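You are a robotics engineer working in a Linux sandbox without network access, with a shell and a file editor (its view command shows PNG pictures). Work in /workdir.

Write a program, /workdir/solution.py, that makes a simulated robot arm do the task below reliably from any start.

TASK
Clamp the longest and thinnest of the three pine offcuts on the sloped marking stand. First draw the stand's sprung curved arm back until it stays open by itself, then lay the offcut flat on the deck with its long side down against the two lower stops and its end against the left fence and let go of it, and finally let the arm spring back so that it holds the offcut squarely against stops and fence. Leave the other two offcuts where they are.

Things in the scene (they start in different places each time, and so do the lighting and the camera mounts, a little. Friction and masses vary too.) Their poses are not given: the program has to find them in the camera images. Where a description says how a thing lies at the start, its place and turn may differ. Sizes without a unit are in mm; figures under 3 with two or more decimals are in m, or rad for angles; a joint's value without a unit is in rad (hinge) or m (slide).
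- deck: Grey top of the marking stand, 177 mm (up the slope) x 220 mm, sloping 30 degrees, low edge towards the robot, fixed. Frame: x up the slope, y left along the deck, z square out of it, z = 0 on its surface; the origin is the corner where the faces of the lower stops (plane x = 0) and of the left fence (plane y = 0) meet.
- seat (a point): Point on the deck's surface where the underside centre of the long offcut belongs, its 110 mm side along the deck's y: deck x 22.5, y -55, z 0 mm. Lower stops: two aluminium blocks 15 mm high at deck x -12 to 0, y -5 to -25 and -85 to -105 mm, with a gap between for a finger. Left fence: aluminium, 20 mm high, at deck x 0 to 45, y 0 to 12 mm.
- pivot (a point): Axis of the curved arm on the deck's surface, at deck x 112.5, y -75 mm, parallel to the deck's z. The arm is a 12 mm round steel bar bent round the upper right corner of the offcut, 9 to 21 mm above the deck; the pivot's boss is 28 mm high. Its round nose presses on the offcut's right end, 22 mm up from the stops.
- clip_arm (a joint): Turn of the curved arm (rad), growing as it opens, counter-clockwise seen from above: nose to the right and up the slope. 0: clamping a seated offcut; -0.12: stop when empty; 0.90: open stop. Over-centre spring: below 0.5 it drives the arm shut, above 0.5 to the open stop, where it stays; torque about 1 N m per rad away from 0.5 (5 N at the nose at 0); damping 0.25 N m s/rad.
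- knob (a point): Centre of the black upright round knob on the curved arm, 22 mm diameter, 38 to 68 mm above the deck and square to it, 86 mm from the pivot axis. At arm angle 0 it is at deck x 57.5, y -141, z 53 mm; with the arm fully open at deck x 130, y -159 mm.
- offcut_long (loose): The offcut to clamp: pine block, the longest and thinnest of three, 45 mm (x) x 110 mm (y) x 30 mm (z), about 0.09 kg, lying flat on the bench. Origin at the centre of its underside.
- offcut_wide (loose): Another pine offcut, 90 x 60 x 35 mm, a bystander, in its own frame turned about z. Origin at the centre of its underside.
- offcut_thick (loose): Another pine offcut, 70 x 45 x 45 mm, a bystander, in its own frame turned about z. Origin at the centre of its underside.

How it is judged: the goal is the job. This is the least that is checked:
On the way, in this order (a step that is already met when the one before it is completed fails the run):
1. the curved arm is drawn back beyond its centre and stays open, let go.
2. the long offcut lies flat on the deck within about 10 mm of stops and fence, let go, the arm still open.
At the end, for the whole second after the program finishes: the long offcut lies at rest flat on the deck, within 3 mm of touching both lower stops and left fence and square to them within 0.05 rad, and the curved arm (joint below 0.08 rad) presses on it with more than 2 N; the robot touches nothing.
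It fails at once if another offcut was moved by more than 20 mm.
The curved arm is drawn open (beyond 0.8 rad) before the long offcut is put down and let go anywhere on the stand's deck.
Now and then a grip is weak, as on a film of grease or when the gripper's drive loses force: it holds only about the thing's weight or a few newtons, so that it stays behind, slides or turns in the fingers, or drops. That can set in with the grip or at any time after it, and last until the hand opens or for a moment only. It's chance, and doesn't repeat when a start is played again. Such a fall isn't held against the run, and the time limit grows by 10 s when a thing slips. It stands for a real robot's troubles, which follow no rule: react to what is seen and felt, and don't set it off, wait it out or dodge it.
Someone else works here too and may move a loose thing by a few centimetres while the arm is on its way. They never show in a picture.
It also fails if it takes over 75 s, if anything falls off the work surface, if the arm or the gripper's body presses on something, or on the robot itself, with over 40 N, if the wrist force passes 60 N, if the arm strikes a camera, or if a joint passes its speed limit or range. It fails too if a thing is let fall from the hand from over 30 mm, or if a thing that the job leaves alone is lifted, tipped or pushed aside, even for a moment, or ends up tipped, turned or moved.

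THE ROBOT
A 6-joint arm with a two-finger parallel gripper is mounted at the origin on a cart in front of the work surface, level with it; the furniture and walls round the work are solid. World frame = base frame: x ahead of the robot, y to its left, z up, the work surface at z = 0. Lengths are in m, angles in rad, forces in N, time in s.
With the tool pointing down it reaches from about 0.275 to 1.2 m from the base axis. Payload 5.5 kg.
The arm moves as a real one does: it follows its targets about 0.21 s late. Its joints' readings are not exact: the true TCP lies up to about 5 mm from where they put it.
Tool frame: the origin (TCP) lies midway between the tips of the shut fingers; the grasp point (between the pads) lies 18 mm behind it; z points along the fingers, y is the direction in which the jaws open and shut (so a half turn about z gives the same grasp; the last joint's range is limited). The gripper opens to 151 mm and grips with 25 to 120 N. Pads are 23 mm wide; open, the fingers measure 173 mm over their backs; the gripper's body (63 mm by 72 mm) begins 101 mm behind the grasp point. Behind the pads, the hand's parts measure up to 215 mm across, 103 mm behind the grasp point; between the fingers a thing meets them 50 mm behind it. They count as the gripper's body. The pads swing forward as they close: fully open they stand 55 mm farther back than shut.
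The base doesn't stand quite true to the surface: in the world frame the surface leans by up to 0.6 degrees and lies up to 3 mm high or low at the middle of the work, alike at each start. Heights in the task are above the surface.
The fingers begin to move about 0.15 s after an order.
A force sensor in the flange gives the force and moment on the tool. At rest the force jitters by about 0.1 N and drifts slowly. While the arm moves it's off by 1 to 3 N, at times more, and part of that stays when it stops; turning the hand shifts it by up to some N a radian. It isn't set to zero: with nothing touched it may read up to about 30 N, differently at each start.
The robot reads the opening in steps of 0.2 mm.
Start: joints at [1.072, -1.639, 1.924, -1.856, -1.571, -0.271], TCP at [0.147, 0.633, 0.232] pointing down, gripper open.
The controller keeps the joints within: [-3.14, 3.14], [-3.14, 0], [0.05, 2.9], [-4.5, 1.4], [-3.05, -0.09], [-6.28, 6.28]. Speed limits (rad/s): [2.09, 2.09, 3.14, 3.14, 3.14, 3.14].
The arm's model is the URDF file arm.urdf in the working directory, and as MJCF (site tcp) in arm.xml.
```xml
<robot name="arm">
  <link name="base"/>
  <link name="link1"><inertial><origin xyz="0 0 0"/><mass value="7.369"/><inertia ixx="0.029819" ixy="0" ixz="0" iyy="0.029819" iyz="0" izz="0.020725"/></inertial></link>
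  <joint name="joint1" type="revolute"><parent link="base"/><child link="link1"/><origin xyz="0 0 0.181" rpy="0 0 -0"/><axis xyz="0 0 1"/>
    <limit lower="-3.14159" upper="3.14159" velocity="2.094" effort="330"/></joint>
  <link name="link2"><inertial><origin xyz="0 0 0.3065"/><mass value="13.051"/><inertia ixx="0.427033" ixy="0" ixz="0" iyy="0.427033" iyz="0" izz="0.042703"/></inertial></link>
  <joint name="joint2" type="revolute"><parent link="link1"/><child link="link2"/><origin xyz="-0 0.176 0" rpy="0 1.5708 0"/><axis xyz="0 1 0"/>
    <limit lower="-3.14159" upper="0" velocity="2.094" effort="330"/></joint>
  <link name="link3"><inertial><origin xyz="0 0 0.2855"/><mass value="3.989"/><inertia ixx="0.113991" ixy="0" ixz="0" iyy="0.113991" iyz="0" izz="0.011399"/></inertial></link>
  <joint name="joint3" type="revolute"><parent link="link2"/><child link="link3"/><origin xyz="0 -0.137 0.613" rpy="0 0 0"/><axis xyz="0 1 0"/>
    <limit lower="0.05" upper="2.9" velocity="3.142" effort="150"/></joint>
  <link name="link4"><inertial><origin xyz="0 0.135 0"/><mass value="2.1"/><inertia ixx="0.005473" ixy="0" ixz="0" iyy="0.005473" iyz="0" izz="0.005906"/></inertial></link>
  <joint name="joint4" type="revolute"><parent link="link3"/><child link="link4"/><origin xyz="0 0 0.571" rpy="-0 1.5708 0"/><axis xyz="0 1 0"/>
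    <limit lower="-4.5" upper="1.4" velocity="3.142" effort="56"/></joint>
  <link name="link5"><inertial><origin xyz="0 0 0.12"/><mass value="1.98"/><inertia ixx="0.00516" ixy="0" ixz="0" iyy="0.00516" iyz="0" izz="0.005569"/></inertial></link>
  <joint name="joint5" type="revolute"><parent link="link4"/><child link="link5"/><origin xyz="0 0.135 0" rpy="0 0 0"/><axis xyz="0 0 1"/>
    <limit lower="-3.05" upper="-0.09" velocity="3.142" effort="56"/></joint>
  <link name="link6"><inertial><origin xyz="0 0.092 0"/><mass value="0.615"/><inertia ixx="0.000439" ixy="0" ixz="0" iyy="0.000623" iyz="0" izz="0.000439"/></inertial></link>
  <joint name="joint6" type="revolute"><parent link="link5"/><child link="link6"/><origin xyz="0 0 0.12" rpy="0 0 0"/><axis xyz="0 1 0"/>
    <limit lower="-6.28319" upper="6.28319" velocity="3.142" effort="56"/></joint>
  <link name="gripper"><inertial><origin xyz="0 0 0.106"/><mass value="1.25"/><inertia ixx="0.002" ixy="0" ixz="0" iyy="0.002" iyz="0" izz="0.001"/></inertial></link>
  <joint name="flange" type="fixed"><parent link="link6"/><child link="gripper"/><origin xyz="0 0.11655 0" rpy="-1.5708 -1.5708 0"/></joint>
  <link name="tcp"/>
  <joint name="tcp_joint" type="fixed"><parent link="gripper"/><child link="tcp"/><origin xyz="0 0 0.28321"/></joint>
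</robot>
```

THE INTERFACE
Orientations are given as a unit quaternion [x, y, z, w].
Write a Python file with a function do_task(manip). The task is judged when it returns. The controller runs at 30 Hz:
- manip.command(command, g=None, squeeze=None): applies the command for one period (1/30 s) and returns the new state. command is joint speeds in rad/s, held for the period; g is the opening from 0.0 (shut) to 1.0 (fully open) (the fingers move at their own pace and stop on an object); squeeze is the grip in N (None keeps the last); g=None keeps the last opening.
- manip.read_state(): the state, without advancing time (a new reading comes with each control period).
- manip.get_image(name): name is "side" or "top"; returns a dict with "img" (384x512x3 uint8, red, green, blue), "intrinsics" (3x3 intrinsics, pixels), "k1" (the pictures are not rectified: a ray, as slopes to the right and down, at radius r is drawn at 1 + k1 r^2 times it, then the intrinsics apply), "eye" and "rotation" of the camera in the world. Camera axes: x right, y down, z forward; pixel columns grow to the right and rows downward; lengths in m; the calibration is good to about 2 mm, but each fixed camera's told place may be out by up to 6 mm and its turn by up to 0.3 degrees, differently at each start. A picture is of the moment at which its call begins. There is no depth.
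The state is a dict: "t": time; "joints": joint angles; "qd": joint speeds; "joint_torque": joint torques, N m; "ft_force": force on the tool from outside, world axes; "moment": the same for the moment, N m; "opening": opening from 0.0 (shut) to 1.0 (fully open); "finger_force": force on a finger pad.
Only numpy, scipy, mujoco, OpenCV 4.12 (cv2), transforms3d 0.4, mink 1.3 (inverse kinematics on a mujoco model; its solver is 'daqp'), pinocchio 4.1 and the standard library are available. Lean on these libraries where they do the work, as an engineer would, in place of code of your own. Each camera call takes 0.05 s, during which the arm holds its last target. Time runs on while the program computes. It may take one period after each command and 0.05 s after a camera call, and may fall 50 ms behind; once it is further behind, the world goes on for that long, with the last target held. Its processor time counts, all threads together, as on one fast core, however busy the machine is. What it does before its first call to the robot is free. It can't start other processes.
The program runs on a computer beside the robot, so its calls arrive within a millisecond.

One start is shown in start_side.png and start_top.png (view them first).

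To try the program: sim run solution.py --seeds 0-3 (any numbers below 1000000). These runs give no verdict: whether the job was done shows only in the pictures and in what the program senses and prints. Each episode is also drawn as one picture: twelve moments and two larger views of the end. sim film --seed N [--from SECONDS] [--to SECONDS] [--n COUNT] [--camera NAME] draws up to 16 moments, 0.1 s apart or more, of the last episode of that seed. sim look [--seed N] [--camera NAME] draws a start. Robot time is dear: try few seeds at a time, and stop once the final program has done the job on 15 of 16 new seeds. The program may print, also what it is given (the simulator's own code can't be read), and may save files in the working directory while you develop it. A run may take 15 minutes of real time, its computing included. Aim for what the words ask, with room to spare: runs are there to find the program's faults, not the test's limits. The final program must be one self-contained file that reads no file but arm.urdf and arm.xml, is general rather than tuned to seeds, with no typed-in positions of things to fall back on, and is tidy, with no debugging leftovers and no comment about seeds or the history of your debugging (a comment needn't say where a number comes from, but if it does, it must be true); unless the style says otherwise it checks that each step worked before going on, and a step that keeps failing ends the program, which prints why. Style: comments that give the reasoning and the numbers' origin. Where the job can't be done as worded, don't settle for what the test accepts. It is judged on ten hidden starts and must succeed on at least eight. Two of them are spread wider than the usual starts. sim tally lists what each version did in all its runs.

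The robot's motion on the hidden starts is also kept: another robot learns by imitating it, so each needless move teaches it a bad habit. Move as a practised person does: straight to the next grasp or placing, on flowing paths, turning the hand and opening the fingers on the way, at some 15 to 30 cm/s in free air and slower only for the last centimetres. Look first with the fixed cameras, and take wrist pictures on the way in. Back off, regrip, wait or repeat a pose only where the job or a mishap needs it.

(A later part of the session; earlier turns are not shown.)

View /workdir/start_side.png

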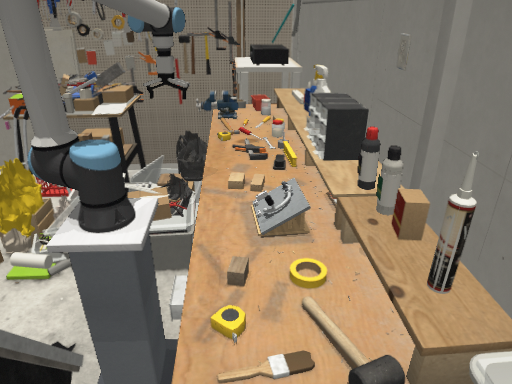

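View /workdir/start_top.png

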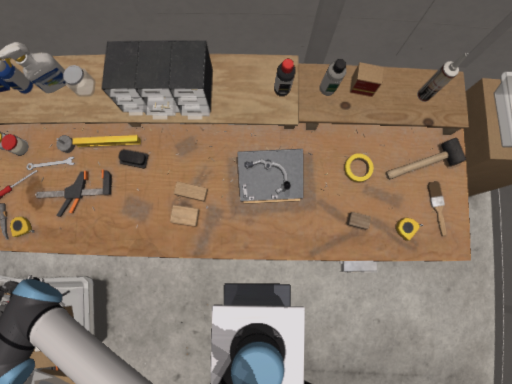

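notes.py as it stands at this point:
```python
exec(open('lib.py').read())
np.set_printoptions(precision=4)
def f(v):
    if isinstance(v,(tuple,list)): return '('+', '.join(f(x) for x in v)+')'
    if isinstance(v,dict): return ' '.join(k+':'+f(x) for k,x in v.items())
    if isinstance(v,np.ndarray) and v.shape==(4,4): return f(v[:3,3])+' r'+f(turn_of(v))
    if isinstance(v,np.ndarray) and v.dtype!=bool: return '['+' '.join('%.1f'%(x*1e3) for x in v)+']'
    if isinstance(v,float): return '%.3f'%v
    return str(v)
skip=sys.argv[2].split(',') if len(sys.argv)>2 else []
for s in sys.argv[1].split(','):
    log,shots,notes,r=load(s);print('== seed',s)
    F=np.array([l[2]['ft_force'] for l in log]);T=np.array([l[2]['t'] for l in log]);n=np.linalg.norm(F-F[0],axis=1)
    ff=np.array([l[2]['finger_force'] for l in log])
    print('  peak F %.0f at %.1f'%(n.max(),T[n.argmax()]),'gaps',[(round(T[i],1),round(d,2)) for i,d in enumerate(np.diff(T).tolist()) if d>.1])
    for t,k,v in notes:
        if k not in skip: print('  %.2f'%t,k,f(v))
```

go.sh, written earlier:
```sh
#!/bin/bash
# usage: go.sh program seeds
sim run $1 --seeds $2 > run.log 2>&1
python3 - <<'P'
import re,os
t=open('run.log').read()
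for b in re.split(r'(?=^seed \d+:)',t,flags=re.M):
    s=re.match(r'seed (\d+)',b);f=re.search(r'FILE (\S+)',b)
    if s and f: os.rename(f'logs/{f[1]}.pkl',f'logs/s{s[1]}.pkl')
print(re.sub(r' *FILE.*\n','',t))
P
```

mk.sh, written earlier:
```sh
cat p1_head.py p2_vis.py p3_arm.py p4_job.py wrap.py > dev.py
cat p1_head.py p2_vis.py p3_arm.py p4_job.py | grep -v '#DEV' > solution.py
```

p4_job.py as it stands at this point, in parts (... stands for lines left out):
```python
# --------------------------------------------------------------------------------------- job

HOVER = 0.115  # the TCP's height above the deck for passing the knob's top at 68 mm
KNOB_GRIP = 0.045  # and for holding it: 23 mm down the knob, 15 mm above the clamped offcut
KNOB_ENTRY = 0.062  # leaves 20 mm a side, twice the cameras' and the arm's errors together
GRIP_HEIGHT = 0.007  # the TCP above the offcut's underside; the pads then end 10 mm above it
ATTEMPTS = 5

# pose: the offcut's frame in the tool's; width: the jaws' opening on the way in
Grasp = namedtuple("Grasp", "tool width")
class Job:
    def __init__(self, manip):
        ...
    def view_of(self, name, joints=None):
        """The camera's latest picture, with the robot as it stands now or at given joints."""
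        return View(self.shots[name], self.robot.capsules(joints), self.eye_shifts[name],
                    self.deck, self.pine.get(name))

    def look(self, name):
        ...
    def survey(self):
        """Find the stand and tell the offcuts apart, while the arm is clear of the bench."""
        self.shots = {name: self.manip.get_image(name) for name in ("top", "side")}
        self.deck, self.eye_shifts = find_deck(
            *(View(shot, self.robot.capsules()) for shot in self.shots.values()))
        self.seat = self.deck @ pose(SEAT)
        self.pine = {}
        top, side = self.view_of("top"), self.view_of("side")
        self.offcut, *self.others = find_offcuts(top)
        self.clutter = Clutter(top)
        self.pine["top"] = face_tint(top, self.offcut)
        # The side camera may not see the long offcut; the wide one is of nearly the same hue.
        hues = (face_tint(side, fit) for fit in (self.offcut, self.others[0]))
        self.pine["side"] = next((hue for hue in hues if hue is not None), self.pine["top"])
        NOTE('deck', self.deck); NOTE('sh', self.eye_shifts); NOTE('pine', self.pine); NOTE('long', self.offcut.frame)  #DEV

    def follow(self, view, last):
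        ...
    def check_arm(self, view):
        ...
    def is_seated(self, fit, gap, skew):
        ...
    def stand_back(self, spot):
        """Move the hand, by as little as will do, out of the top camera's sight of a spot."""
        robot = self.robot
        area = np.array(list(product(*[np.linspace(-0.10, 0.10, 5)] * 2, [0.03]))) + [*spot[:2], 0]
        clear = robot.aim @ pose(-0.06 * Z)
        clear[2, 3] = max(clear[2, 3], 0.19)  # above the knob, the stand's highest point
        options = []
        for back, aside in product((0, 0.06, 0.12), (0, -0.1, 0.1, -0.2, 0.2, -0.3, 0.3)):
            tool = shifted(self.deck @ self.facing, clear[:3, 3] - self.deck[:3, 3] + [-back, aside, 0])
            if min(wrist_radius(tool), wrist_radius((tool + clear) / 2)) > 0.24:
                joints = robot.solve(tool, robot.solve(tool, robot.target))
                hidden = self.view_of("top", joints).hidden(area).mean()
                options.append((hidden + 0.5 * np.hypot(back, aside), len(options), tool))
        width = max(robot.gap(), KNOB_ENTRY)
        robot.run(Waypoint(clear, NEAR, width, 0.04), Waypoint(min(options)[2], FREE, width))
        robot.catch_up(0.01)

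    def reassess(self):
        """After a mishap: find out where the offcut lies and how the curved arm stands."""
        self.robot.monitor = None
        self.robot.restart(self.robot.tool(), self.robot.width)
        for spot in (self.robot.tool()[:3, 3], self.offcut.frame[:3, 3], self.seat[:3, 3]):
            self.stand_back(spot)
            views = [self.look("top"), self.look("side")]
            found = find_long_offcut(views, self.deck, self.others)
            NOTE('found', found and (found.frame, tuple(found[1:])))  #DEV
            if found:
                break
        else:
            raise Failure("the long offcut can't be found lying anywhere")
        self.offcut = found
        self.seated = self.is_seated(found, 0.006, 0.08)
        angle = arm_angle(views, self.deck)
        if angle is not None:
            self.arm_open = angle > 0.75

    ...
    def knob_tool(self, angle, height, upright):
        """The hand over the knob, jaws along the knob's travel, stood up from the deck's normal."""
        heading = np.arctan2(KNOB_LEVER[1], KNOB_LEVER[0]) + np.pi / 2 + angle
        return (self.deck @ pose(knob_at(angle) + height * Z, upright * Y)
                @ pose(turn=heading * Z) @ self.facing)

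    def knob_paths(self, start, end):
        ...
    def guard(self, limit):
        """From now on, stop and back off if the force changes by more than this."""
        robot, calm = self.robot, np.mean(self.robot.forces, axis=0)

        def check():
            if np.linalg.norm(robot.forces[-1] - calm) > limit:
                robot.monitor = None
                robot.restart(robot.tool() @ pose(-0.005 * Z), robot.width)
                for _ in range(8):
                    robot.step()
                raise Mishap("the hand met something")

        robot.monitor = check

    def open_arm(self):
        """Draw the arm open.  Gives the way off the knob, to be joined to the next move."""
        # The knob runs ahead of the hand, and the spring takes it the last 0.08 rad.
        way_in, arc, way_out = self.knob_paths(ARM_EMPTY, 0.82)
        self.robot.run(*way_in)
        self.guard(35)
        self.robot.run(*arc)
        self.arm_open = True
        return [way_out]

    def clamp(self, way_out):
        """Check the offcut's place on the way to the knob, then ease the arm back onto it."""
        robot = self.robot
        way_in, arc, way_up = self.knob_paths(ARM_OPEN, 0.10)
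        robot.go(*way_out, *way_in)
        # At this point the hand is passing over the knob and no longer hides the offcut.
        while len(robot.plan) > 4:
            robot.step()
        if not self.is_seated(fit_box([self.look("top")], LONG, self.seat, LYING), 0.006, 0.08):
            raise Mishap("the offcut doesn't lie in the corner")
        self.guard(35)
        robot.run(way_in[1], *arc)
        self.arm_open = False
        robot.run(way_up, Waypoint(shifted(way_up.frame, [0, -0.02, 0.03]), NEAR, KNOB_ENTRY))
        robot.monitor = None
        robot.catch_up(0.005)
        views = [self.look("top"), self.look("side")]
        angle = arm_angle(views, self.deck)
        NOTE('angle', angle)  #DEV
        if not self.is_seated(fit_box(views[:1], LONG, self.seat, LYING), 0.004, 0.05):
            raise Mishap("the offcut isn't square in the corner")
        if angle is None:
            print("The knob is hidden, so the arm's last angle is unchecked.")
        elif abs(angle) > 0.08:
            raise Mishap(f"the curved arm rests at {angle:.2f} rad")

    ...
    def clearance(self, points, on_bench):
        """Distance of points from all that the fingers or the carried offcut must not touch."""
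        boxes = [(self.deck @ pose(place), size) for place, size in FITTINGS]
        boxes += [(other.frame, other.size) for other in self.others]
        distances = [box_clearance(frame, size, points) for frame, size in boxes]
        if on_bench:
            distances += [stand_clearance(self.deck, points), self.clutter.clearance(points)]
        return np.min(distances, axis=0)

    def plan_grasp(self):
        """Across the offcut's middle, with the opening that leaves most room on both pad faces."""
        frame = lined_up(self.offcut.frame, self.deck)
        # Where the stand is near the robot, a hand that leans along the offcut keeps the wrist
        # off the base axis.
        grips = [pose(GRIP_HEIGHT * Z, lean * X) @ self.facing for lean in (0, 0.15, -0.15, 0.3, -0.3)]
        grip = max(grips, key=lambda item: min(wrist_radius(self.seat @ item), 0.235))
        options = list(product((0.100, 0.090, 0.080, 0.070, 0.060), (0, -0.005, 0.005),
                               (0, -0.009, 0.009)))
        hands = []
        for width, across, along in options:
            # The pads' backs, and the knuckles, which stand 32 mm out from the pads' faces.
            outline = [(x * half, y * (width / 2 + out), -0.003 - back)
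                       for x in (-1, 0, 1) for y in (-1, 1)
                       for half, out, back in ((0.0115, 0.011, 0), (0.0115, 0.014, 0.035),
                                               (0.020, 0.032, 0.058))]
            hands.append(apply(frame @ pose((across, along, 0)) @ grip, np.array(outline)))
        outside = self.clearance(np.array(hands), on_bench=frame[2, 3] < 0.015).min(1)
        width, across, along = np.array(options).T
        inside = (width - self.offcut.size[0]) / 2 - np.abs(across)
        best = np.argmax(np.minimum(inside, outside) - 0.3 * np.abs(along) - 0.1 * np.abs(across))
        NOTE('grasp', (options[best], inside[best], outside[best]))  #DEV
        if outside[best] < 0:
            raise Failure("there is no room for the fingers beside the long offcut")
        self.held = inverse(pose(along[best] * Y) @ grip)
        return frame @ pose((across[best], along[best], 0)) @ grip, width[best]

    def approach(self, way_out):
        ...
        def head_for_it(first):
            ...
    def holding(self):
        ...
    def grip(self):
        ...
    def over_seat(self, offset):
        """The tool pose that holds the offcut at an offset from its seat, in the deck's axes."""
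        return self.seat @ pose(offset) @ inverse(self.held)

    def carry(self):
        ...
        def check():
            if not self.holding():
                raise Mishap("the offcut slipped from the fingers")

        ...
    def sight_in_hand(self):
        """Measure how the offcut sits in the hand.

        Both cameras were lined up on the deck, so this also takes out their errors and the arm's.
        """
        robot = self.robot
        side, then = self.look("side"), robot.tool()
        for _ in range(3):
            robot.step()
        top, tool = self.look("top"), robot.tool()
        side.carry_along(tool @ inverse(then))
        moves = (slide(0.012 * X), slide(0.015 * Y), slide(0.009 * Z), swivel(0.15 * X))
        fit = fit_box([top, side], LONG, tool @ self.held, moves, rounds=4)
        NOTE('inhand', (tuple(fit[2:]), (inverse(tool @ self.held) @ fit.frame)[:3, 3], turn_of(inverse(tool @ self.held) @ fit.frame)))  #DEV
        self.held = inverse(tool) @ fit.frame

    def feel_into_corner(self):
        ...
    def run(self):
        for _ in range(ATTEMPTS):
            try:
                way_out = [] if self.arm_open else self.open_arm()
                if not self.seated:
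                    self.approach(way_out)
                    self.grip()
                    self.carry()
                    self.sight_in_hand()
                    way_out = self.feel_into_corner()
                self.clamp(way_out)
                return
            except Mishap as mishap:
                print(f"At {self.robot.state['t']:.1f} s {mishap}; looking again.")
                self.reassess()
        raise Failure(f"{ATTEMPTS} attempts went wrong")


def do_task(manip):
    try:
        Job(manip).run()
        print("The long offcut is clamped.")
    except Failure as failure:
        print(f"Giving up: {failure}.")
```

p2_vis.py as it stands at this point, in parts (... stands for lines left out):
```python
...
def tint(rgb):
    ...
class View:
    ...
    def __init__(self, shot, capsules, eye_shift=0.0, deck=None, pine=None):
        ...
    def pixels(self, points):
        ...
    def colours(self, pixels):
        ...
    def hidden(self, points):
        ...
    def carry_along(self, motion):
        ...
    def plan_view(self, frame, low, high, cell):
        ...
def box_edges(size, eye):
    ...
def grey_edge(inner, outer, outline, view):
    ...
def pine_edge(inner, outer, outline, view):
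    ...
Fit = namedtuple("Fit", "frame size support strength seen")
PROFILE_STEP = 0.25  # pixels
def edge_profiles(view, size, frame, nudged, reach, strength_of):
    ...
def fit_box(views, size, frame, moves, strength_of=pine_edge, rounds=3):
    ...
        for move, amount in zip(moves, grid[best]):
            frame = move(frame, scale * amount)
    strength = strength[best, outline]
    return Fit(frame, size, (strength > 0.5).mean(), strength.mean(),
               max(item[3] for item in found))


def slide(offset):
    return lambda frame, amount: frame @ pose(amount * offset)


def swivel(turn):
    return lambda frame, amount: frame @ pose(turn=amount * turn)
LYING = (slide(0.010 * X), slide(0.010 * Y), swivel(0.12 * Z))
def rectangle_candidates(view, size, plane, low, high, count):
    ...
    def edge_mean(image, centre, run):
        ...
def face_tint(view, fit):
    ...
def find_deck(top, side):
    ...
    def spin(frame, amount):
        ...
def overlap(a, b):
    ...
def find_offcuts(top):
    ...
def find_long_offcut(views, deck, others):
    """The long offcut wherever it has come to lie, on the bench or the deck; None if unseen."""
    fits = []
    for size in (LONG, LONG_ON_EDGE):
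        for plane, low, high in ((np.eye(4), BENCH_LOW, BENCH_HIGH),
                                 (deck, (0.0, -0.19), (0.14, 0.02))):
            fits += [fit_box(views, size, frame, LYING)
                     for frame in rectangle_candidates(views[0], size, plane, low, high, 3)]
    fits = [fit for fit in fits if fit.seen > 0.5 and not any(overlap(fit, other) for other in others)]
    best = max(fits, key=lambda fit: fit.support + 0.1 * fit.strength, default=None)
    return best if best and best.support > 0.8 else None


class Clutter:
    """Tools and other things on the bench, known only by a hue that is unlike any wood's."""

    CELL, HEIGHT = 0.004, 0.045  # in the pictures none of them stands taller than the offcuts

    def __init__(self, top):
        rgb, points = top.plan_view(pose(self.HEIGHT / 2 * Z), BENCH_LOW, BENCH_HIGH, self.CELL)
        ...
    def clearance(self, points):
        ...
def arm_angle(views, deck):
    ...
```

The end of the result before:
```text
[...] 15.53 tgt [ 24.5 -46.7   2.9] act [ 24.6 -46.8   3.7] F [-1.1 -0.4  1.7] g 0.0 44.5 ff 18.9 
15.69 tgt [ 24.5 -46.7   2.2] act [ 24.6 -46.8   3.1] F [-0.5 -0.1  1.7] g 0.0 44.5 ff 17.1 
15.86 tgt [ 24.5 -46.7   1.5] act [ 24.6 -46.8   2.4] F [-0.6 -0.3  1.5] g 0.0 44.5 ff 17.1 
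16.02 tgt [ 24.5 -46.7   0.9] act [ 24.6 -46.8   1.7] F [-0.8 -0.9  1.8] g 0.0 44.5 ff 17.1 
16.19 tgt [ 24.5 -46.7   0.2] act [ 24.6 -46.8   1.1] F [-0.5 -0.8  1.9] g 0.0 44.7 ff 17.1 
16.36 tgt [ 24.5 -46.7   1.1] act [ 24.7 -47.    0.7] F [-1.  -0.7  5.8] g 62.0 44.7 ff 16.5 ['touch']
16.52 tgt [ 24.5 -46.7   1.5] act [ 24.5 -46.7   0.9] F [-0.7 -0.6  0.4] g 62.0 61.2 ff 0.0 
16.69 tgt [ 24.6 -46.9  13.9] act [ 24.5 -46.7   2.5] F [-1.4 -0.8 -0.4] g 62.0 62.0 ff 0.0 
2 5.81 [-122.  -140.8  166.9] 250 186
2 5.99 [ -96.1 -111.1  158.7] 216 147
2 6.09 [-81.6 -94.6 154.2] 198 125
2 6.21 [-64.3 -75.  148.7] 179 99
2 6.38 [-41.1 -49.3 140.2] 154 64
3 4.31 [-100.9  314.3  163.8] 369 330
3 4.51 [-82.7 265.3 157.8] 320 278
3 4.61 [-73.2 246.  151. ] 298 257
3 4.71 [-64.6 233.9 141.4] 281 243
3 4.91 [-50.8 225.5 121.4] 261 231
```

```bash
cd /workdir; cat > p4_job.py <<'E'
# --------------------------------------------------------------------------------------- job

HOVER = 0.115  # the TCP's height above the deck for passing the knob's top at 68 mm
KNOB_GRIP = 0.045  # and for holding it: 23 mm down the knob, 15 mm above the clamped offcut
ENTRY = 0.062  # leaves 20 mm on each side of the knob, well over the cameras' and arm's errors
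GRIP_HEIGHT = 0.007  # the TCP above the offcut's underside; the pads then end 10 mm above it
ATTEMPTS = 6


class Job:
    def __init__(self, manip):
        self.manip, self.robot = manip, Robot(manip)
        # Fingers down onto a frame, jaws along its x.  The hand keeps the nearer of the two such
        # turns all through the job, so that it never has to spin round.
        self.facing = pose(turn=np.pi / np.sqrt(2) * (X + np.sign(self.robot.aim[0, 1]) * Y))
        self.survey()

    # ------------------------------------------------------------------------------- looking

    def view_of(self, name, joints=None):
        """The camera's latest picture, with the robot as it stands now or at given joints."""
        return View(self.shots[name], self.robot.capsules(joints), self.eye_shifts[name],
                    self.deck, self.pine.get(name))

    def look(self, name):
        self.shots[name] = self.manip.get_image(name)
        return self.view_of(name)

    def survey(self):
        """Find the stand and tell the offcuts apart, while the arm is clear of the bench."""
        self.shots = {name: self.manip.get_image(name) for name in ("top", "side")}
        self.deck, self.eye_shifts = find_deck(
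            *(View(shot, self.robot.capsules()) for shot in self.shots.values()))
        self.seat = self.deck @ pose(SEAT)
        self.arm = ARM_EMPTY  # the curved arm's angle, as last known
        self.pine = {}
        top, side = self.view_of("top"), self.view_of("side")
        self.offcut, *self.others = find_offcuts(top)
        self.clutter = Clutter(top)
        self.pine["top"] = face_tint(top, self.offcut)
        # The side camera may not see the long offcut; the wide one is of nearly the same hue.
        hues = (face_tint(side, fit) for fit in (self.offcut, self.others[0]))
        self.pine["side"] = next((hue for hue in hues if hue is not None), self.pine["top"])
        NOTE('deck', self.deck); NOTE('sh', self.eye_shifts); NOTE('pine', self.pine); NOTE('long', self.offcut.frame); NOTE('others', [(o.frame, o.size) for o in self.others])  #DEV

    def follow(self, view, last):
        """Where a lying offcut is now; the very same fit if it hasn't moved or can't be seen."""
        def has_moved(fit):
            # The side camera's sense of depth is poor, so y has to change by more than x.
            return (np.abs(fit.frame[:2, 3] - last.frame[:2, 3]) > (0.006, 0.010)).any()

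        fit = fit_box([view], last.size, last.frame, LYING)
        NOTE('follow', (tuple(fit[2:]), (inverse(last.frame) @ fit.frame)[:2, 3]))  #DEV
        if fit.seen < 0.4 or fit.support > 0.9 and not has_moved(fit):
            return last
        self.robot.step()  # the arm flies on between the pieces of the search
        fits = [fit]
        for frame in rectangle_candidates(view, last.size, last.frame, (-0.07,) * 2, (0.07,) * 2, 2):
            self.robot.step()
            fits.append(fit_box([view], last.size, frame, LYING))
        best = max(fits, key=lambda item: merit(item) * (item.seen >= 0.4))
        NOTE('search', (tuple(best[2:]), (inverse(last.frame) @ best.frame)[:2, 3]))  #DEV
        return best if best.support >= 0.8 and has_moved(best) else last

    def is_seated(self, gap=0.006, skew=0.08):
        """Whether the offcut is in the corner; by default, near enough for the nose to press home."""
        error = inverse(self.seat) @ lined_up(self.offcut.frame, self.seat)
        NOTE('seated', (tuple(self.offcut[2:]), error[:3, 3], turn_of(error)))  #DEV
        return (self.offcut.support >= 0.8 and self.offcut.size is LONG
                and np.abs(error[:3, 3]).max() < gap and np.linalg.norm(turn_of(error)) < skew)

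    def is_clamped(self):
        # The allowed 3 mm, and 1 mm for the fit's own error.
        return abs(self.arm) < 0.08 and self.is_seated(0.004, 0.05)

    def read_arm(self, views):
        """Update the curved arm's angle; says whether the knob was in sight."""
        angle = arm_angle(views, self.deck)
        NOTE('angle', angle)  #DEV
        if angle is not None:
            self.arm = float(np.clip(angle, ARM_EMPTY, ARM_OPEN))
        return angle is not None

    # ------------------------------------------------------------------------------- mishaps

    def guard(self, limit):
        """From now on, stop and back off if the force changes by more than this."""
        robot, calm = self.robot, np.mean(self.robot.forces, axis=0)

        def check():
            if np.linalg.norm(robot.forces[-1] - calm) > limit:
                robot.monitor = None
                robot.restart(robot.tool() @ pose(-0.005 * Z), robot.width)
                raise Mishap("the hand met something")

        robot.monitor = check

    def stand_back(self, spot):
        """Move the hand, by as little as will do, out of the top camera's sight of a spot."""
        robot = self.robot
        area = np.array(list(product(*[np.linspace(-0.10, 0.10, 5)] * 2, [0.03]))) + [*spot[:2], 0]
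        # At 0.19 the fingers pass over the knob, the stand's highest point.
        clear = shifted(robot.aim, max(0.19 - robot.aim[2, 3], 0) * Z)
        options = [(np.inf, 0, clear)]
        for back, aside in product((0, 0.06, 0.12), (0, -0.1, 0.1, -0.2, 0.2, -0.3, 0.3)):
            tool = shifted(self.deck @ self.facing, clear[:3, 3] - self.deck[:3, 3] + [-back, aside, 0])
            if wrist_radius(tool) > 0.24 and wrist_radius((tool + clear) / 2) > 0.21:
                joints = robot.solve(tool, robot.solve(tool, robot.target))
                hidden = self.view_of("top", joints).hidden(area).mean()
                options.append((hidden + 0.5 * np.hypot(back, aside), len(options), tool))
        robot.run(Waypoint(clear, NEAR, robot.width, 0.04), Waypoint(min(options)[2], FREE, robot.width))
        robot.catch_up(0.01)

    def reassess(self):
        """After a mishap: find out where the offcut lies and how the curved arm stands."""
        robot = self.robot
        robot.monitor = None
        lost_at = robot.tool()[:3, 3]
        rise = np.clip(0.11 - robot.aim[2, 3], 0.02, 0.07)
        robot.run(Waypoint(shifted(robot.aim, -rise * robot.aim[:3, 2]), NEAR, max(robot.width, ENTRY)))
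        robot.catch_up(0.01)
        # An offcut that merely stayed behind can often be seen without going any further.
        views = [self.look("top"), self.look("side")]
        found = fit_box(views, self.offcut.size, self.offcut.frame, LYING)
        NOTE('stayed', (tuple(found[2:]), (inverse(self.offcut.frame) @ found.frame)[:2, 3]))  #DEV
        if found.support < 0.92 or found.seen < 0.5:
            found = None
        for spot in (lost_at, self.offcut.frame[:3, 3], self.seat[:3, 3]):
            if not found:
                self.stand_back(spot)
                views = [self.look("top"), self.look("side")]
                found = find_long_offcut(views, self.deck, self.others)
                NOTE('found', found and (found.frame, tuple(found[1:])))  #DEV
        if not found:
            raise Failure("the long offcut can't be found lying anywhere")
        self.offcut = found
        self.read_arm(views)

    # ---------------------------------------------------------------------------- curved arm

    def knob_tool(self, angle, height, upright):
        """The hand over the knob, jaws along the knob's travel, stood up from the deck's normal."""
        heading = np.arctan2(KNOB_LEVER[1], KNOB_LEVER[0]) + np.pi / 2 + angle
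        return (self.deck @ pose(knob_at(angle) + height * Z, upright * Y)
                @ pose(turn=heading * Z) @ self.facing)

    def knob_paths(self, end):
        """Waypoints onto the knob, along its arc to an angle, and up again.

        The jaws stay wider than the knob.  One pad then pushes it while the other catches it
        past the centre, and an error in the arc can't strain the stiff arm against the pivot.
        """
        # Where the stand is near the robot, a more upright hand keeps the wrist off the base axis.
        upright = next((tilt for tilt in (0, 0.1, 0.2)
                        if wrist_radius(self.knob_tool(ARM_EMPTY, HOVER, tilt)) > 0.26), 0.3)
        loose = 0.032 + 0.022 * np.tan(upright)
        way_in = [Waypoint(self.knob_tool(self.arm, HOVER, upright), FREE, ENTRY, 0.03),
                  Waypoint(self.knob_tool(self.arm, KNOB_GRIP, upright), 0.11, ENTRY)]
        shares = np.linspace(0, 1, 11)[1:]
        widths = np.interp(shares, [0, 0.4, 0.85, 1], [ENTRY, loose, loose, 0.050])
        arc = [Waypoint(self.knob_tool(angle, KNOB_GRIP, upright), 0.08, width)
               for angle, width in zip(self.arm + shares * (end - self.arm), widths)]
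        return way_in, arc, Waypoint(self.knob_tool(end, HOVER, upright), NEAR, ENTRY, 0.03)

    def open_arm(self):
        """Draw the arm open.  Gives the way off the knob, to be joined to the next move."""
        # The knob runs ahead of the hand in the loose jaws, and so reaches its stop at 0.90.
        way_in, arc, way_up = self.knob_paths(0.82)
        self.robot.run(*way_in)
        self.guard(35)  # the spring's pull and the pad's drag come to some 15 N
        self.robot.run(*arc)
        self.arm = ARM_OPEN
        return [way_up]

    def clamp(self, way_out):
        """Check the offcut's place on the way to the knob, then ease the arm back onto it."""
        robot = self.robot
        # The opening jaws let the spring take the arm the last tenth of a radian.
        way_in, arc, way_up = self.knob_paths(0.10)
        robot.go(*way_out, way_in[0]._replace(speed=0.2), way_in[1])
        while len(robot.plan) > 6:
            robot.step()
        # The hand is now just over the knob and no longer hides the offcut.
        self.offcut = fit_box([self.look("top")], LONG, self.seat, LYING)
        if not self.is_seated():
            raise Mishap("the offcut doesn't lie in the corner")
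        self.guard(35)
        robot.run(way_in[1], *arc)
        self.arm = 0.0
        robot.run(way_up._replace(frame=way_up.frame @ pose(-0.03 * Z)))
        robot.monitor = None
        robot.catch_up(0.005)
        views = [self.look("top"), self.look("side")]
        self.offcut = fit_box(views[:1], LONG, self.seat, LYING)
        if not self.read_arm(views):
            self.stand_back(self.seat[:3, 3])
            self.read_arm([self.look("top"), self.look("side")])
        if not self.is_clamped():
            raise Mishap("the arm doesn't hold the offcut squarely")

    # -------------------------------------------------------------------------------- offcut

    def clearance(self, points, on_bench=True):
        """Distance of points from all that the fingers or the carried offcut must not touch."""
        boxes = [(self.deck @ pose(place), size) for place, size in FITTINGS]
        boxes += [(other.frame, other.size) for other in self.others]
        distances = [box_clearance(frame, size, points) for frame, size in boxes]
        if on_bench:
            distances += [stand_clearance(self.deck, points), self.clutter.clearance(points)]
        return np.min(distances, axis=0)

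    def topple(self, way_out):
        """Tip an offcut that has fallen on its edge back onto its broad face."""
        frame = lined_up(self.offcut.frame, self.deck)
        on_bench = frame[2, 3] < 0.015
        # It goes over uphill on the deck, and on the bench to the side that has more room.
        landing = np.array(list(product((0.04, 0.07), (-0.055, 0, 0.055), [0.02])))
        way = max((1, -1) if on_bench else (1,),
                  key=lambda sign: self.clearance(apply(frame, landing * [sign, 1, 1])).min())
        # The shut fingers push near the top and rise with it, so their friction helps it over.
        stroke = ((-0.040, 0.110, FREE, 0.03), (-0.040, 0.036, 0.10, 0), (-0.026, 0.036, 0.05, 0),
                  (0.0, 0.044, 0.05, 0), (0.008 if on_bench else 0.030, 0.042, 0.05, 0))
        path = [Waypoint(frame @ pose((way * x, 0, z)) @ self.facing, speed, 0.0, blend)
                for x, z, speed, blend in stroke]
        self.robot.run(*way_out, *path[:2])
        self.guard(20)
        self.robot.run(*path[2:])
        self.offcut = self.offcut._replace(frame=frame @ pose(way * 0.040 * X), size=LONG)
        self.reassess()

    def plan_grasp(self):
        """Across the offcut's middle, with the opening that leaves most room on both pad faces.

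        Gives the tool's pose and the opening, and notes how the offcut will then sit in the hand.
        """
        frame = lined_up(self.offcut.frame, self.deck)
        # Where the stand is near the robot, a hand that leans along the offcut keeps the wrist
        # off the base axis.
        grips = [pose(GRIP_HEIGHT * Z, lean * X) @ self.facing for lean in (0, 0.15, -0.15, 0.3, -0.3)]
        grip = max(grips, key=lambda item: min(wrist_radius(self.seat @ item), 0.235))
        # 9 mm off the middle still leaves the lower finger 9 mm of room between the stops.
        options = np.array(list(product((0.100, 0.090, 0.080, 0.070, 0.060), (0, -0.005, 0.005),
                                        (0, -0.009, 0.009))))
        width, across, along = options.T
        # The pads' backs, and the knuckles, which stand 32 mm out from the pads' faces.
        x, y = np.array(list(product((-1, 0, 1), (-1, 1)))).T
        outline = np.concatenate([
            np.stack(np.broadcast_arrays(x * half, y * (width[:, None] / 2 + out), -back), -1)
            for half, out, back in ((0.0115, 0.011, 0.003), (0.0115, 0.014, 0.038),
                                    (0.020, 0.032, 0.061))], 1)
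        offsets = np.c_[across, along, np.zeros_like(along)]
        outside = self.clearance(apply(frame, apply(grip, outline) + offsets[:, None]),
                                 on_bench=frame[2, 3] < 0.015).min(1)
        inside = (width - LONG[0]) / 2 - np.abs(across)
        best = np.argmax(np.minimum(inside, outside) - 0.3 * np.abs(along) - 0.1 * np.abs(across))
        NOTE('grasp', (options[best], inside[best], outside[best], turn_of(grip @ inverse(self.facing))))  #DEV
        if outside[best] < 0:
            raise Failure("there is no room for the fingers beside the long offcut")
        self.held = inverse(pose(along[best] * Y) @ grip)
        return frame @ pose(offsets[best]) @ grip, width[best]

    def head_for_offcut(self, way_out):
        """Plan the way in: over the offcut, then straight down round it."""
        robot, up = self.robot, self.offcut.frame[:3, 2]
        tool, width = self.plan_grasp()
        setting_out = way_out[-1].frame if way_out else robot.aim
        offset = setting_out[:3, 3] - tool[:3, 3]
        height = np.clip(max(offset @ up, np.linalg.norm(np.cross(offset, up))), 0.05, 0.12)
        robot.go(*way_out, Waypoint(shifted(tool, height * up), FREE, width, 0.5 * height),
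                 Waypoint(shifted(tool, 0.035 * up), NEAR, width), Waypoint(tool, CLOSE, width))

    def watch_offcut(self):
        """Take one picture on the way in, and change course if something has been moved."""
        spots = np.array(list(product((-0.5, 0.5), (-0.5, -0.2, 0.2, 0.5), [0.8]))) * LONG
        hidden = {name: self.view_of(name).hidden(apply(self.offcut.frame, spots)).mean()
                  for name in self.shots}
        NOTE('hidden', (hidden, np.linalg.norm(self.robot.tool()[:3, 3] - self.offcut.frame[:3, 3])))  #DEV
        if min(hidden.values()) > 0.7:
            return
        name = "top" if hidden["top"] <= hidden["side"] + 0.2 else "side"
        view = self.look(name)
        self.read_arm([view])
        if self.arm < 0.75:
            raise Mishap("the curved arm hasn't stayed open")
        before = [self.offcut, *self.others]
        now = [self.follow(view, fit) if fit is self.offcut or name == "top" and
               np.linalg.norm(fit.frame[:3, 3] - self.offcut.frame[:3, 3]) < 0.17 else fit
               for fit in before]
        if any(new is not old for new, old in zip(now, before)):
            NOTE('moved', [new is not old for new, old in zip(now, before)])  #DEV
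            self.offcut, *self.others = now
            self.head_for_offcut([])

    def pick(self, way_out):
        """Bring the open fingers round the offcut, watching it on the way, and grip it."""
        robot = self.robot
        self.head_for_offcut(way_out)
        if way_out:
            while apply(inverse(self.deck), robot.tool()[:3, 3])[2] < HOVER - 0.02 and robot.plan:
                robot.step()
        robot.monitor = None
        # Pictures are taken at these distances; the last still leaves room to change course.
        marks = [0.26, 0.19, 0.14, 0.09]
        while robot.plan:
            robot.step()
            distance = np.linalg.norm(robot.tool()[:3, 3] - self.offcut.frame[:3, 3])
            if marks and distance < marks[0]:
                marks = [mark for mark in marks if mark < distance]
                self.watch_offcut()
            elif not marks and not robot.monitor:
                self.guard(20)
        # The wider the jaws stand, the sooner they can start without meeting the offcut early.
        robot.catch_up(0.002 + 0.3 * (robot.width - LONG[0]))
        robot.monitor = None
        robot.run(Waypoint(robot.aim, CLOSE, 0.0))
        gaps = deque(maxlen=3)
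        for count in range(45):
            robot.step()
            gaps.append(robot.gap())
            if count > 10 and np.ptp(gaps) < 0.0005 or robot.gap() < 0.035:
                break
        self.check_hold("the fingers missed the offcut")

    def check_hold(self, complaint="the offcut slipped from the fingers"):
        if abs(self.robot.gap() - LONG[0]) > 0.006:
            raise Mishap(complaint)

    def over_seat(self, offset):
        """The tool pose that holds the offcut at an offset from its seat, in the deck's axes."""
        return self.seat @ pose(offset) @ inverse(self.held)

    def carry(self):
        """Take the offcut to just above its seat, by the shortest of a few routes that is clear."""
        robot = self.robot
        above = Waypoint(self.over_seat((0.025, -0.005, 0.045)), 0.22, 0.0)
        side = np.sign(apply(inverse(self.seat), robot.aim[:3, 3])[1])
        lane = Waypoint(self.over_seat((0.015, side * 0.14, 0.060)), 0.22, 0.0, 0.10)
        routes = [[Waypoint(shifted(robot.aim, lift * Z), NEAR, 0.0, 0.035), *via, above]
                  for lift in np.arange(0.07, 0.18, 0.02) for via in ([], [lane])]

        def length(route):
            places = [robot.aim[:3, 3]] + [waypoint.frame[:3, 3] for waypoint in route]
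            return np.linalg.norm(np.diff(places, axis=0), axis=1).sum()

        underside = np.array(list(product((-0.5, 0.5), np.linspace(-0.5, 0.5, 5), [0]))) * LONG

        def is_clear(route):
            hurried = [waypoint._replace(speed=0.5) for waypoint in route]  # fewer samples
            points = [apply(tool @ self.held, underside) for tool, _ in trace(hurried[0], hurried[1:])]
            return self.clearance(np.array(points)).min() > 0.018

        route = next(filter(is_clear, sorted(routes, key=length)), routes[-2])
        NOTE('route', (len(route), route[0].frame[2, 3]))  #DEV
        robot.monitor = self.check_hold
        robot.run(*route)

    def sight_in_hand(self):
        """Measure how the offcut sits in the hand.

        Both cameras were lined up on the deck, so this also takes out their errors and the arm's.
        """
        robot = self.robot
        side, then = self.look("side"), robot.tool()
        for _ in range(3):
            robot.step()
        top, tool = self.look("top"), robot.tool()
        side.carry_along(tool @ inverse(then))
        fit = fit_held([top, side], tool @ self.held)
        NOTE('inhand', (tuple(fit[2:]), (inverse(tool @ self.held) @ fit.frame)[:3, 3], turn_of(inverse(tool @ self.held) @ fit.frame), tool @ self.held))  #DEV
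        if fit.support > 0.7:  # otherwise it is left to touch, and to the check that follows
            self.held = inverse(tool) @ fit.frame

    def lay_down(self):
        """Feel for the stops and the fence just above the deck, sink onto it, and let go.

        Gives the way up from the offcut, to be joined to the next move.
        """
        robot, axes = self.robot, self.deck[:3, :3]
        # Held far off its middle, the lower finger would land on a stop.  The offcut is then put
        # down higher up the deck, from where it is taken again.
        fits_gap = abs(inverse(self.held)[1, 3]) < 0.016
        offset = np.array([0.004 if fits_gap else 0.024, -0.004, 0.007])
        robot.run(Waypoint(self.over_seat(offset + (0.008, -0.001, 0.023)), 0.10, 0.0),
                  Waypoint(self.over_seat(offset), CLOSE, 0.0))
        robot.catch_up(0.002)
        calm = np.mean(robot.forces, axis=0)
        heading = np.array([-1, 1, -1])
        moving = np.array([fits_gap, True, True])
        while moving.any():
            # The deck is stiff: in trials a touch gave 6 N per mm/s.  So the last 3 mm down are a
            # crawl, begun once the two softer touches are made.
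            sinking = 0.010 if offset[2] > 0.003 else 0.0 if moving[:2].any() else 0.004
            offset += heading * moving * (0.010, 0.010, sinking) * DT
            robot.restart(self.over_seat(offset), 0.0)
            robot.step()
            pressed = moving & (-heading * ((robot.forces[-1] - calm) @ axes) > 3.0)
            reached = (inverse(self.seat) @ robot.tool() @ self.held)[:3, 3]
            if pressed.any(): NOTE('touch', (pressed, reached))  #DEV
            offset[pressed] = (reached - 0.0003 * heading)[pressed]
            # A weak grip lets the offcut slide before a touch is felt, so travel is limited too.
            moving &= ~pressed & (heading * offset < 0.005)
        robot.monitor = None
        robot.restart(self.over_seat(offset), ENTRY)
        for _ in range(20):
            robot.step()
            if robot.gap() > LONG[0] + 0.003:
                break
        return [Waypoint(shifted(robot.aim, 0.060 * axes[:, 2]), NEAR, ENTRY, 0.03)]

    def run(self):
        for _ in range(ATTEMPTS):
            try:
                way_out = self.open_arm() if self.arm < 0.75 else []
                if self.offcut.size is LONG_ON_EDGE:
                    self.topple(way_out)
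                    continue
                if not self.is_seated():
                    self.pick(way_out)
                    self.carry()
                    self.sight_in_hand()
                    way_out = self.lay_down()
                self.clamp(way_out)
                return
            except Mishap as mishap:
                print(f"At {self.robot.state['t']:.1f} s {mishap}; looking again.")
                self.reassess()
                if self.is_clamped():
                    return
        raise Failure(f"{ATTEMPTS} attempts went wrong")


def do_task(manip):
    try:
        Job(manip).run()
        print("The long offcut is clamped.")
    except Failure as failure:
        print(f"Giving up: {failure}.")
E
python3 - <<'E'
s=open('p2_vis.py').read()
s=s.replace('''def slide(offset)''','''def merit(fit):
    return fit.support + 0.2 * fit.strength


def slide(offset)''')
s=s.replace("key=lambda fit: fit.support + 0.1 * fit.strength, default=None","key=merit, default=None")
s=s.replace('''class Clutter''','''def fit_held(views, expected):
    """The long offcut between the pads, where it may have slid or turned."""
    slides = (slide(0.012 * X), slide(0.015 * Y), slide(0.009 * Z))
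    fit = fit_box(views, LONG, expected, slides)
    if fit.support < 0.9 or np.abs((inverse(expected) @ fit.frame)[1:3, 3] / (0.012, 0.007)).max() > 1:
        starts = [expected @ pose((0, along, -down), pitch * X) for along, down, pitch
                  in product((-0.022, 0, 0.022), (0, 0.013), (-0.6, -0.3, 0, 0.3, 0.6))]
        rough = [fit_box(views, LONG, frame, (*slides, swivel(0.15 * X)), rounds=2) for frame in starts]
        best = fit_box(views, LONG, max(rough, key=merit).frame, (*slides, swivel(0.15 * X)), rounds=4)
        if merit(best) > merit(fit) + 0.05:
            return best
    return fit


class Clutter''')
open('p2_vis.py','w').write(s)
E
sh mk.sh; ./go.sh dev.py 4-11; python3 notes.py 4,5,6,7,8,9,10,11 pine,sh,others,angle,seated,deck,long | cut -c1-150
```

```text
seed 4: ran (32.64 s, 0.47 s of it while the program computed)
  peaks (forces smoothed over 0.04 s; joint_speed as a share of its limit): {'wrist_N': 14.89, 'joint_speed': 0.38}
  printed:
    At 6.6 s the curved arm hasn't stayed open; looking again.
    At 11.3 s the curved arm hasn't stayed open; looking again.
    At 16.2 s the curved arm hasn't stayed open; looking again.
    At 21.0 s the curved arm hasn't stayed open; looking again.
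    At 25.8 s the curved arm hasn't stayed open; looking again.
    At 30.6 s the curved arm hasn't stayed open; looking again.
    Giving up: 6 attempts went wrong.
seed 5: ran (17.35 s, 0.3 s of it while the program computed)
  peaks (forces smoothed over 0.04 s; joint_speed as a share of its limit): {'wrist_N': 16.12, 'joint_speed': 0.46}
  printed:
    The long offcut is clamped.
seed 6: ran (18.19 s, 0.31 s of it while the program computed)
  peaks (forces smoothed over 0.04 s; joint_speed as a share of its limit): {'wrist_N': 26.66, 'joint_speed': 0.37}
  printed:
    The long offcut is clamped.
seed 7: ran (17.68 s, 0.17 s of it while the program computed)
  peaks (forces smoothed over 0.04 s; joint_speed as a share of its limit): {'wrist_N': 19.33, 'joint_speed': 0.49}
  printed:
    The long offcut is clamped.
seed 8: ran (17.25 s, 0.17 s of it while the program computed)
  peaks (forces smoothed over 0.04 s; joint_speed as a share of its limit): {'wrist_N': 18.25, 'joint_speed': 0.51}; upsets: ['offcut_long was moved 16 mm at 6.1 s']
  printed:
    The long offcut is clamped.
seed 9: ran (22.03 s, 0.08 s of it while the program computed)
  peaks (forces smoothed over 0.04 s; joint_speed as a share of its limit): {'wrist_N': 20.66, 'joint_speed': 0.39}; upsets: ['offcut_long was moved 22 mm at 6.6 s']
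  printed:
    At 9.1 s the offcut slipped from the fingers; looking again.
    The long offcut is clamped.
seed 10: ran (18.21 s, 0.42 s of it while the program computed)
  peaks (forces smoothed over 0.04 s; joint_speed as a share of its limit): {'wrist_N': 16.68, 'joint_speed': 0.39}
  printed:
    The long offcut is clamped.
seed 11: stopped at 7.55 s: the force at the wrist passed 60 N (7.55 s, 0.29 s of it while the program computed)
  peaks (forces smoothed over 0.04 s; joint_speed as a share of its limit): {'wrist_N': 71.41, 'joint_speed': 0.45}
  printed:
    At 5.9 s the curved arm hasn't stayed open; looking again.
    At 7.5 s the hand met something; looking again.
seed 4 drawn, picture: /workdir/pics/film_34_4.png
seed 5 drawn, picture: /workdir/pics/film_34_5.png
seed 6 drawn, picture: /workdir/pics/film_34_6.png
seed 7 drawn, picture: /workdir/pics/film_34_7.png
seed 8 drawn, picture: /workdir/pics/film_34_8.png
seed 9 drawn, picture: /workdir/pics/film_34_9.png
seed 10 drawn, picture: /workdir/pics/film_34_10.png
seed 11 drawn, picture: /workdir/pics/film_34_11.png
8 run

== seed 4
  peak F 18 at 28.6 gaps [(np.float64(7.1), 0.13), (np.float64(11.9), 0.13), (np.float64(16.7), 0.13), (np.float64(21.5), 0.13), (np.float64(26.3), 0.
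  4.99 grasp ([100.0 0.0 0.0], 0.028, 0.027, [0.0 0.0 -0.0])
  6.56 hidden (top:0.500 side:0.000, 0.258)
  7.08 stayed ((1.000, 1.438, 1.000), [-6.0 6.0])
  9.74 grasp ([100.0 0.0 0.0], 0.028, 0.027, [0.0 0.0 -0.0])
  11.34 hidden (top:0.500 side:0.000, 0.258)
  11.86 stayed ((1.000, 1.436, 1.000), [0.0 0.0])
  14.56 grasp ([100.0 0.0 0.0], 0.028, 0.027, [0.0 0.0 -0.0])
  16.16 hidden (top:0.500 side:0.000, 0.258)
  16.68 stayed ((1.000, 1.434, 1.000), [0.0 0.0])
  19.38 grasp ([100.0 0.0 0.0], 0.028, 0.027, [0.0 0.0 -0.0])
  20.98 hidden (top:0.500 side:0.000, 0.258)
  21.49 stayed ((1.000, 1.441, 1.000), [0.0 0.0])
  24.19 grasp ([100.0 0.0 0.0], 0.028, 0.027, [0.0 0.0 -0.0])
  25.79 hidden (top:0.500 side:0.000, 0.258)
  26.31 stayed ((1.000, 1.438, 1.000), [0.0 0.0])
  29.01 grasp ([100.0 0.0 0.0], 0.028, 0.027, [0.0 0.0 -0.0])
  30.61 hidden (top:0.500 side:0.000, 0.258)
  31.12 stayed ((1.000, 1.437, 1.000), [0.0 0.0])
== seed 5
  peak F 29 at 8.5 gaps []
  5.02 grasp ([100.0 0.0 0.0], 0.028, 0.089, [0.0 0.0 -0.0])
  6.35 hidden (top:0.000 side:0.375, 0.253)
  6.35 follow ((0.938, 1.060, 1.000), [0.0 0.0])
  6.70 hidden (top:1.000 side:0.375, 0.186)
  6.70 follow ((1.000, 1.393, 0.562), [-5.9 3.6])
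  7.02 hidden (top:1.000 side:0.375, 0.137)
  7.02 follow ((1.000, 1.257, 0.562), [-4.8 2.8])
  7.37 hidden (top:1.000 side:0.375, 0.085)
  7.37 follow ((1.000, 1.265, 0.562), [-5.2 2.4])
  8.55 route (3, 0.077)
  10.40 inhand ((1.000, 1.335, 0.625), [-5.4 5.0 4.4], [0.0 0.0 0.0], [545.9 -1.6 94.6] r[-32.2 -514.5 -137.8])
  11.98 touch ([ True  True False], [1.1 -0.9 3.9])
  12.05 touch ([False False  True], [1.1 -0.9 3.6])
== seed 6
  peak F 34 at 13.0 gaps []
  5.11 grasp ([80.0 0.0 -9.0], 0.018, 0.018, [0.0 0.0 -0.0])
  6.34 hidden (top:0.000 side:0.000, 0.258)
  6.34 follow ((1.000, 1.046, 1.000), [-0.0 0.0])
  6.34 follow ((0.600, 0.934, 1.000), [0.0 0.0])
  6.49 search ((0.800, 0.885, 1.000), [-0.5 -0.1])
  6.69 hidden (top:0.750 side:0.000, 0.190)
  6.69 follow ((1.000, 1.316, 1.000), [-0.8 2.0])
  7.01 hidden (top:0.875 side:0.000, 0.139)
  7.01 follow ((1.000, 1.260, 1.000), [-0.0 0.0])
  7.36 hidden (top:0.750 side:0.000, 0.086)
  7.36 follow ((1.000, 1.205, 1.000), [-0.0 0.0])
  8.54 route (2, 0.077)
  10.09 inhand ((1.000, 1.368, 0.562), [-2.4 1.8 -1.1], [0.0 -0.0 0.0], [597.3 27.9 86.5] r[-8.2 -406.9 -125.4])
  11.74 touch ([False  True False], [-0.4 0.2 3.1])
  11.81 touch ([ True False False], [-0.6 0.3 3.1])
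  12.94 touch ([False False  True], [-0.4 -0.1 -1.1])
== seed 7
  peak F 34 at 7.6 gaps []
  4.50 grasp ([100.0 0.0 0.0], 0.028, 0.139, [0.0 0.0 -0.0])
  5.50 hidden (top:0.375 side:0.000, 0.254)
  5.50 follow ((1.000, 1.559, 1.000), [2.0 2.0])
  5.85 hidden (top:1.000 side:0.000, 0.189)
  5.85 follow ((1.000, 1.578, 1.000), [1.7 2.0])
  6.17 hidden (top:0.750 side:0.000, 0.138)
  6.17 follow ((0.938, 1.416, 1.000), [1.5 1.7])
  6.52 hidden (top:0.750 side:0.000, 0.085)
  6.52 follow ((1.000, 1.276, 1.000), [1.2 2.0])
  7.70 route (2, 0.077)
  9.85 inhand ((1.000, 1.712, 0.688), [-3.8 -3.0 0.7], [0.0 -0.0 -0.0], [429.6 -11.6 88.8] r[-41.0 -447.9 -117.9])
  11.27 touch ([ True False False], [2.3 -2.0 5.1])
  11.53 touch ([False  True False], [2.4 0.5 3.2])
  12.43 touch ([False False  True], [2.5 0.2 -0.1])
== seed 8
  peak F 19 at 12.2 gaps []
  4.60 grasp ([80.0 0.0 0.0], 0.018, 0.015, [0.0 0.0 -0.0])
  5.70 hidden (top:0.000 side:0.375, 0.259)
  5.70 follow ((1.000, 1.100, 1.000), [0.0 0.0])
  5.70 follow ((0.900, 1.369, 1.000), [0.0 -3.2])
  5.85 search ((0.900, 1.369, 1.000), [0.0 -3.2])
  6.08 hidden (top:0.750 side:0.375, 0.187)
  6.08 follow ((1.000, 1.213, 0.438), [0.2 -2.0])
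  6.40 hidden (top:0.875 side:0.375, 0.137)
  6.40 follow ((1.000, 1.230, 0.500), [5.5 11.6])
  6.55 search ((1.000, 1.286, 0.438), [5.1 10.3])
  6.55 moved (True, False, False)
  6.55 grasp ([80.0 0.0 -9.0], 0.018, 0.018, [0.0 0.0 -0.0])
  6.75 hidden (top:0.750 side:0.375, 0.085)
  6.75 follow ((1.000, 1.223, 0.438), [0.4 -4.5])
  7.93 route (3, 0.077)
  9.62 inhand ((1.000, 1.225, 0.625), [-3.8 8.3 1.4], [0.0 0.0 -0.0], [488.6 95.9 94.4] r[46.6 -511.9 161.3])
  11.33 touch ([False  True False], [23.9 0.6 3.0])
  12.10 touch ([False False  True], [24.0 0.3 0.4])
== seed 9
  peak F 27 at 16.8 gaps [(np.float64(9.6), 0.13)]
  4.62 grasp ([100.0 0.0 0.0], 0.028, 0.034, [0.0 0.0 -0.0])
  6.28 hidden (top:0.125 side:0.000, 0.259)
  6.28 follow ((1.000, 1.270, 0.938), [0.0 0.8])
  6.28 follow ((0.000, 0.000, 0.000), [0.0 0.0])
  6.67 hidden (top:1.000 side:0.000, 0.185)
  6.67 follow ((0.688, 1.025, 1.000), [-15.7 0.3])
  6.82 search ((1.000, 1.425, 1.000), [-16.8 18.4])
  6.82 moved (True, False, False)
  6.82 grasp ([100.0 0.0 0.0], 0.028, 0.053, [0.0 0.0 -0.0])
  6.98 hidden (top:1.000 side:0.000, 0.139)
  6.98 follow ((0.938, 1.319, 1.000), [0.0 -0.0])
  7.33 hidden (top:1.000 side:0.000, 0.089)
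  7.33 follow ((0.938, 1.392, 1.000), [-2.0 -0.0])
  8.55 route (3, 0.077)
  9.65 stayed ((1.000, 1.241, 1.000), [4.0 -6.0])
  9.65 grasp ([100.0 0.0 0.0], 0.028, 0.046, [0.0 0.0 -0.0])
  9.78 hidden (top:0.750 side:0.000, 0.112)
  9.78 follow ((1.000, 1.347, 1.000), [2.0 6.0])
  10.30 hidden (top:0.875 side:0.000, 0.089)
  10.30 follow ((0.938, 1.374, 1.000), [-2.1 6.4])
  10.45 search ((0.938, 1.374, 1.000), [-2.1 6.4])
  10.45 moved (True, False, False)
  10.45 grasp ([100.0 0.0 0.0], 0.028, 0.050, [0.0 0.0 -0.0])
  11.82 route (3, 0.077)
  14.00 inhand ((0.952, 1.289, 0.688), [-5.8 -6.0 0.4], [-0.0 0.0 -0.0], [560.0 106.5 94.7] r[42.9 -517.5 166.5])
  15.58 touch ([False  True False], [0.4 -0.4 3.5])
  15.65 touch ([ True False False], [0.2 -0.3 3.4])
  16.72 touch ([False False  True], [0.6 -0.8 -0.8])
== seed 10
  peak F 29 at 9.1 gaps []
  5.33 grasp ([100.0 0.0 0.0], 0.028, 0.078, [0.0 0.0 -0.0])
  6.96 hidden (top:0.000 side:0.000, 0.259)
  6.96 follow ((0.938, 1.098, 1.000), [0.0 0.0])
  7.34 hidden (top:1.000 side:0.000, 0.185)
  7.34 follow ((1.000, 1.088, 1.000), [2.0 8.0])
  7.66 hidden (top:1.000 side:0.000, 0.137)
  7.66 follow ((1.000, 1.200, 1.000), [2.0 6.0])
  8.01 hidden (top:1.000 side:0.000, 0.085)
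  8.01 follow ((1.000, 1.134, 1.000), [2.0 6.0])
  9.19 route (2, 0.077)
  11.28 inhand ((0.944, 1.315, 0.625), [-4.8 0.0 1.8], [0.0 -0.0 0.0], [603.4 -23.8 88.9] r[-46.0 -447.0 -138.2])
  12.86 touch ([ True False False], [0.8 -0.7 3.7])
  12.89 touch ([False  True False], [0.7 -0.5 3.6])
  12.93 touch ([False False  True], [0.7 -0.5 3.5])
== seed 11
  peak F 120 at 7.5 gaps [(np.float64(6.3), 0.13)]
  5.09 grasp ([100.0 0.0 0.0], 0.028, 0.032, [0.0 0.0 -0.0])
  5.86 hidden (top:0.125 side:0.000, 0.242)
  6.34 stayed ((1.000, 1.054, 1.000), [-2.0 0.8])
  7.44 grasp ([100.0 0.0 0.0], 0.028, 0.034, [0.0 0.0 -0.0])
```

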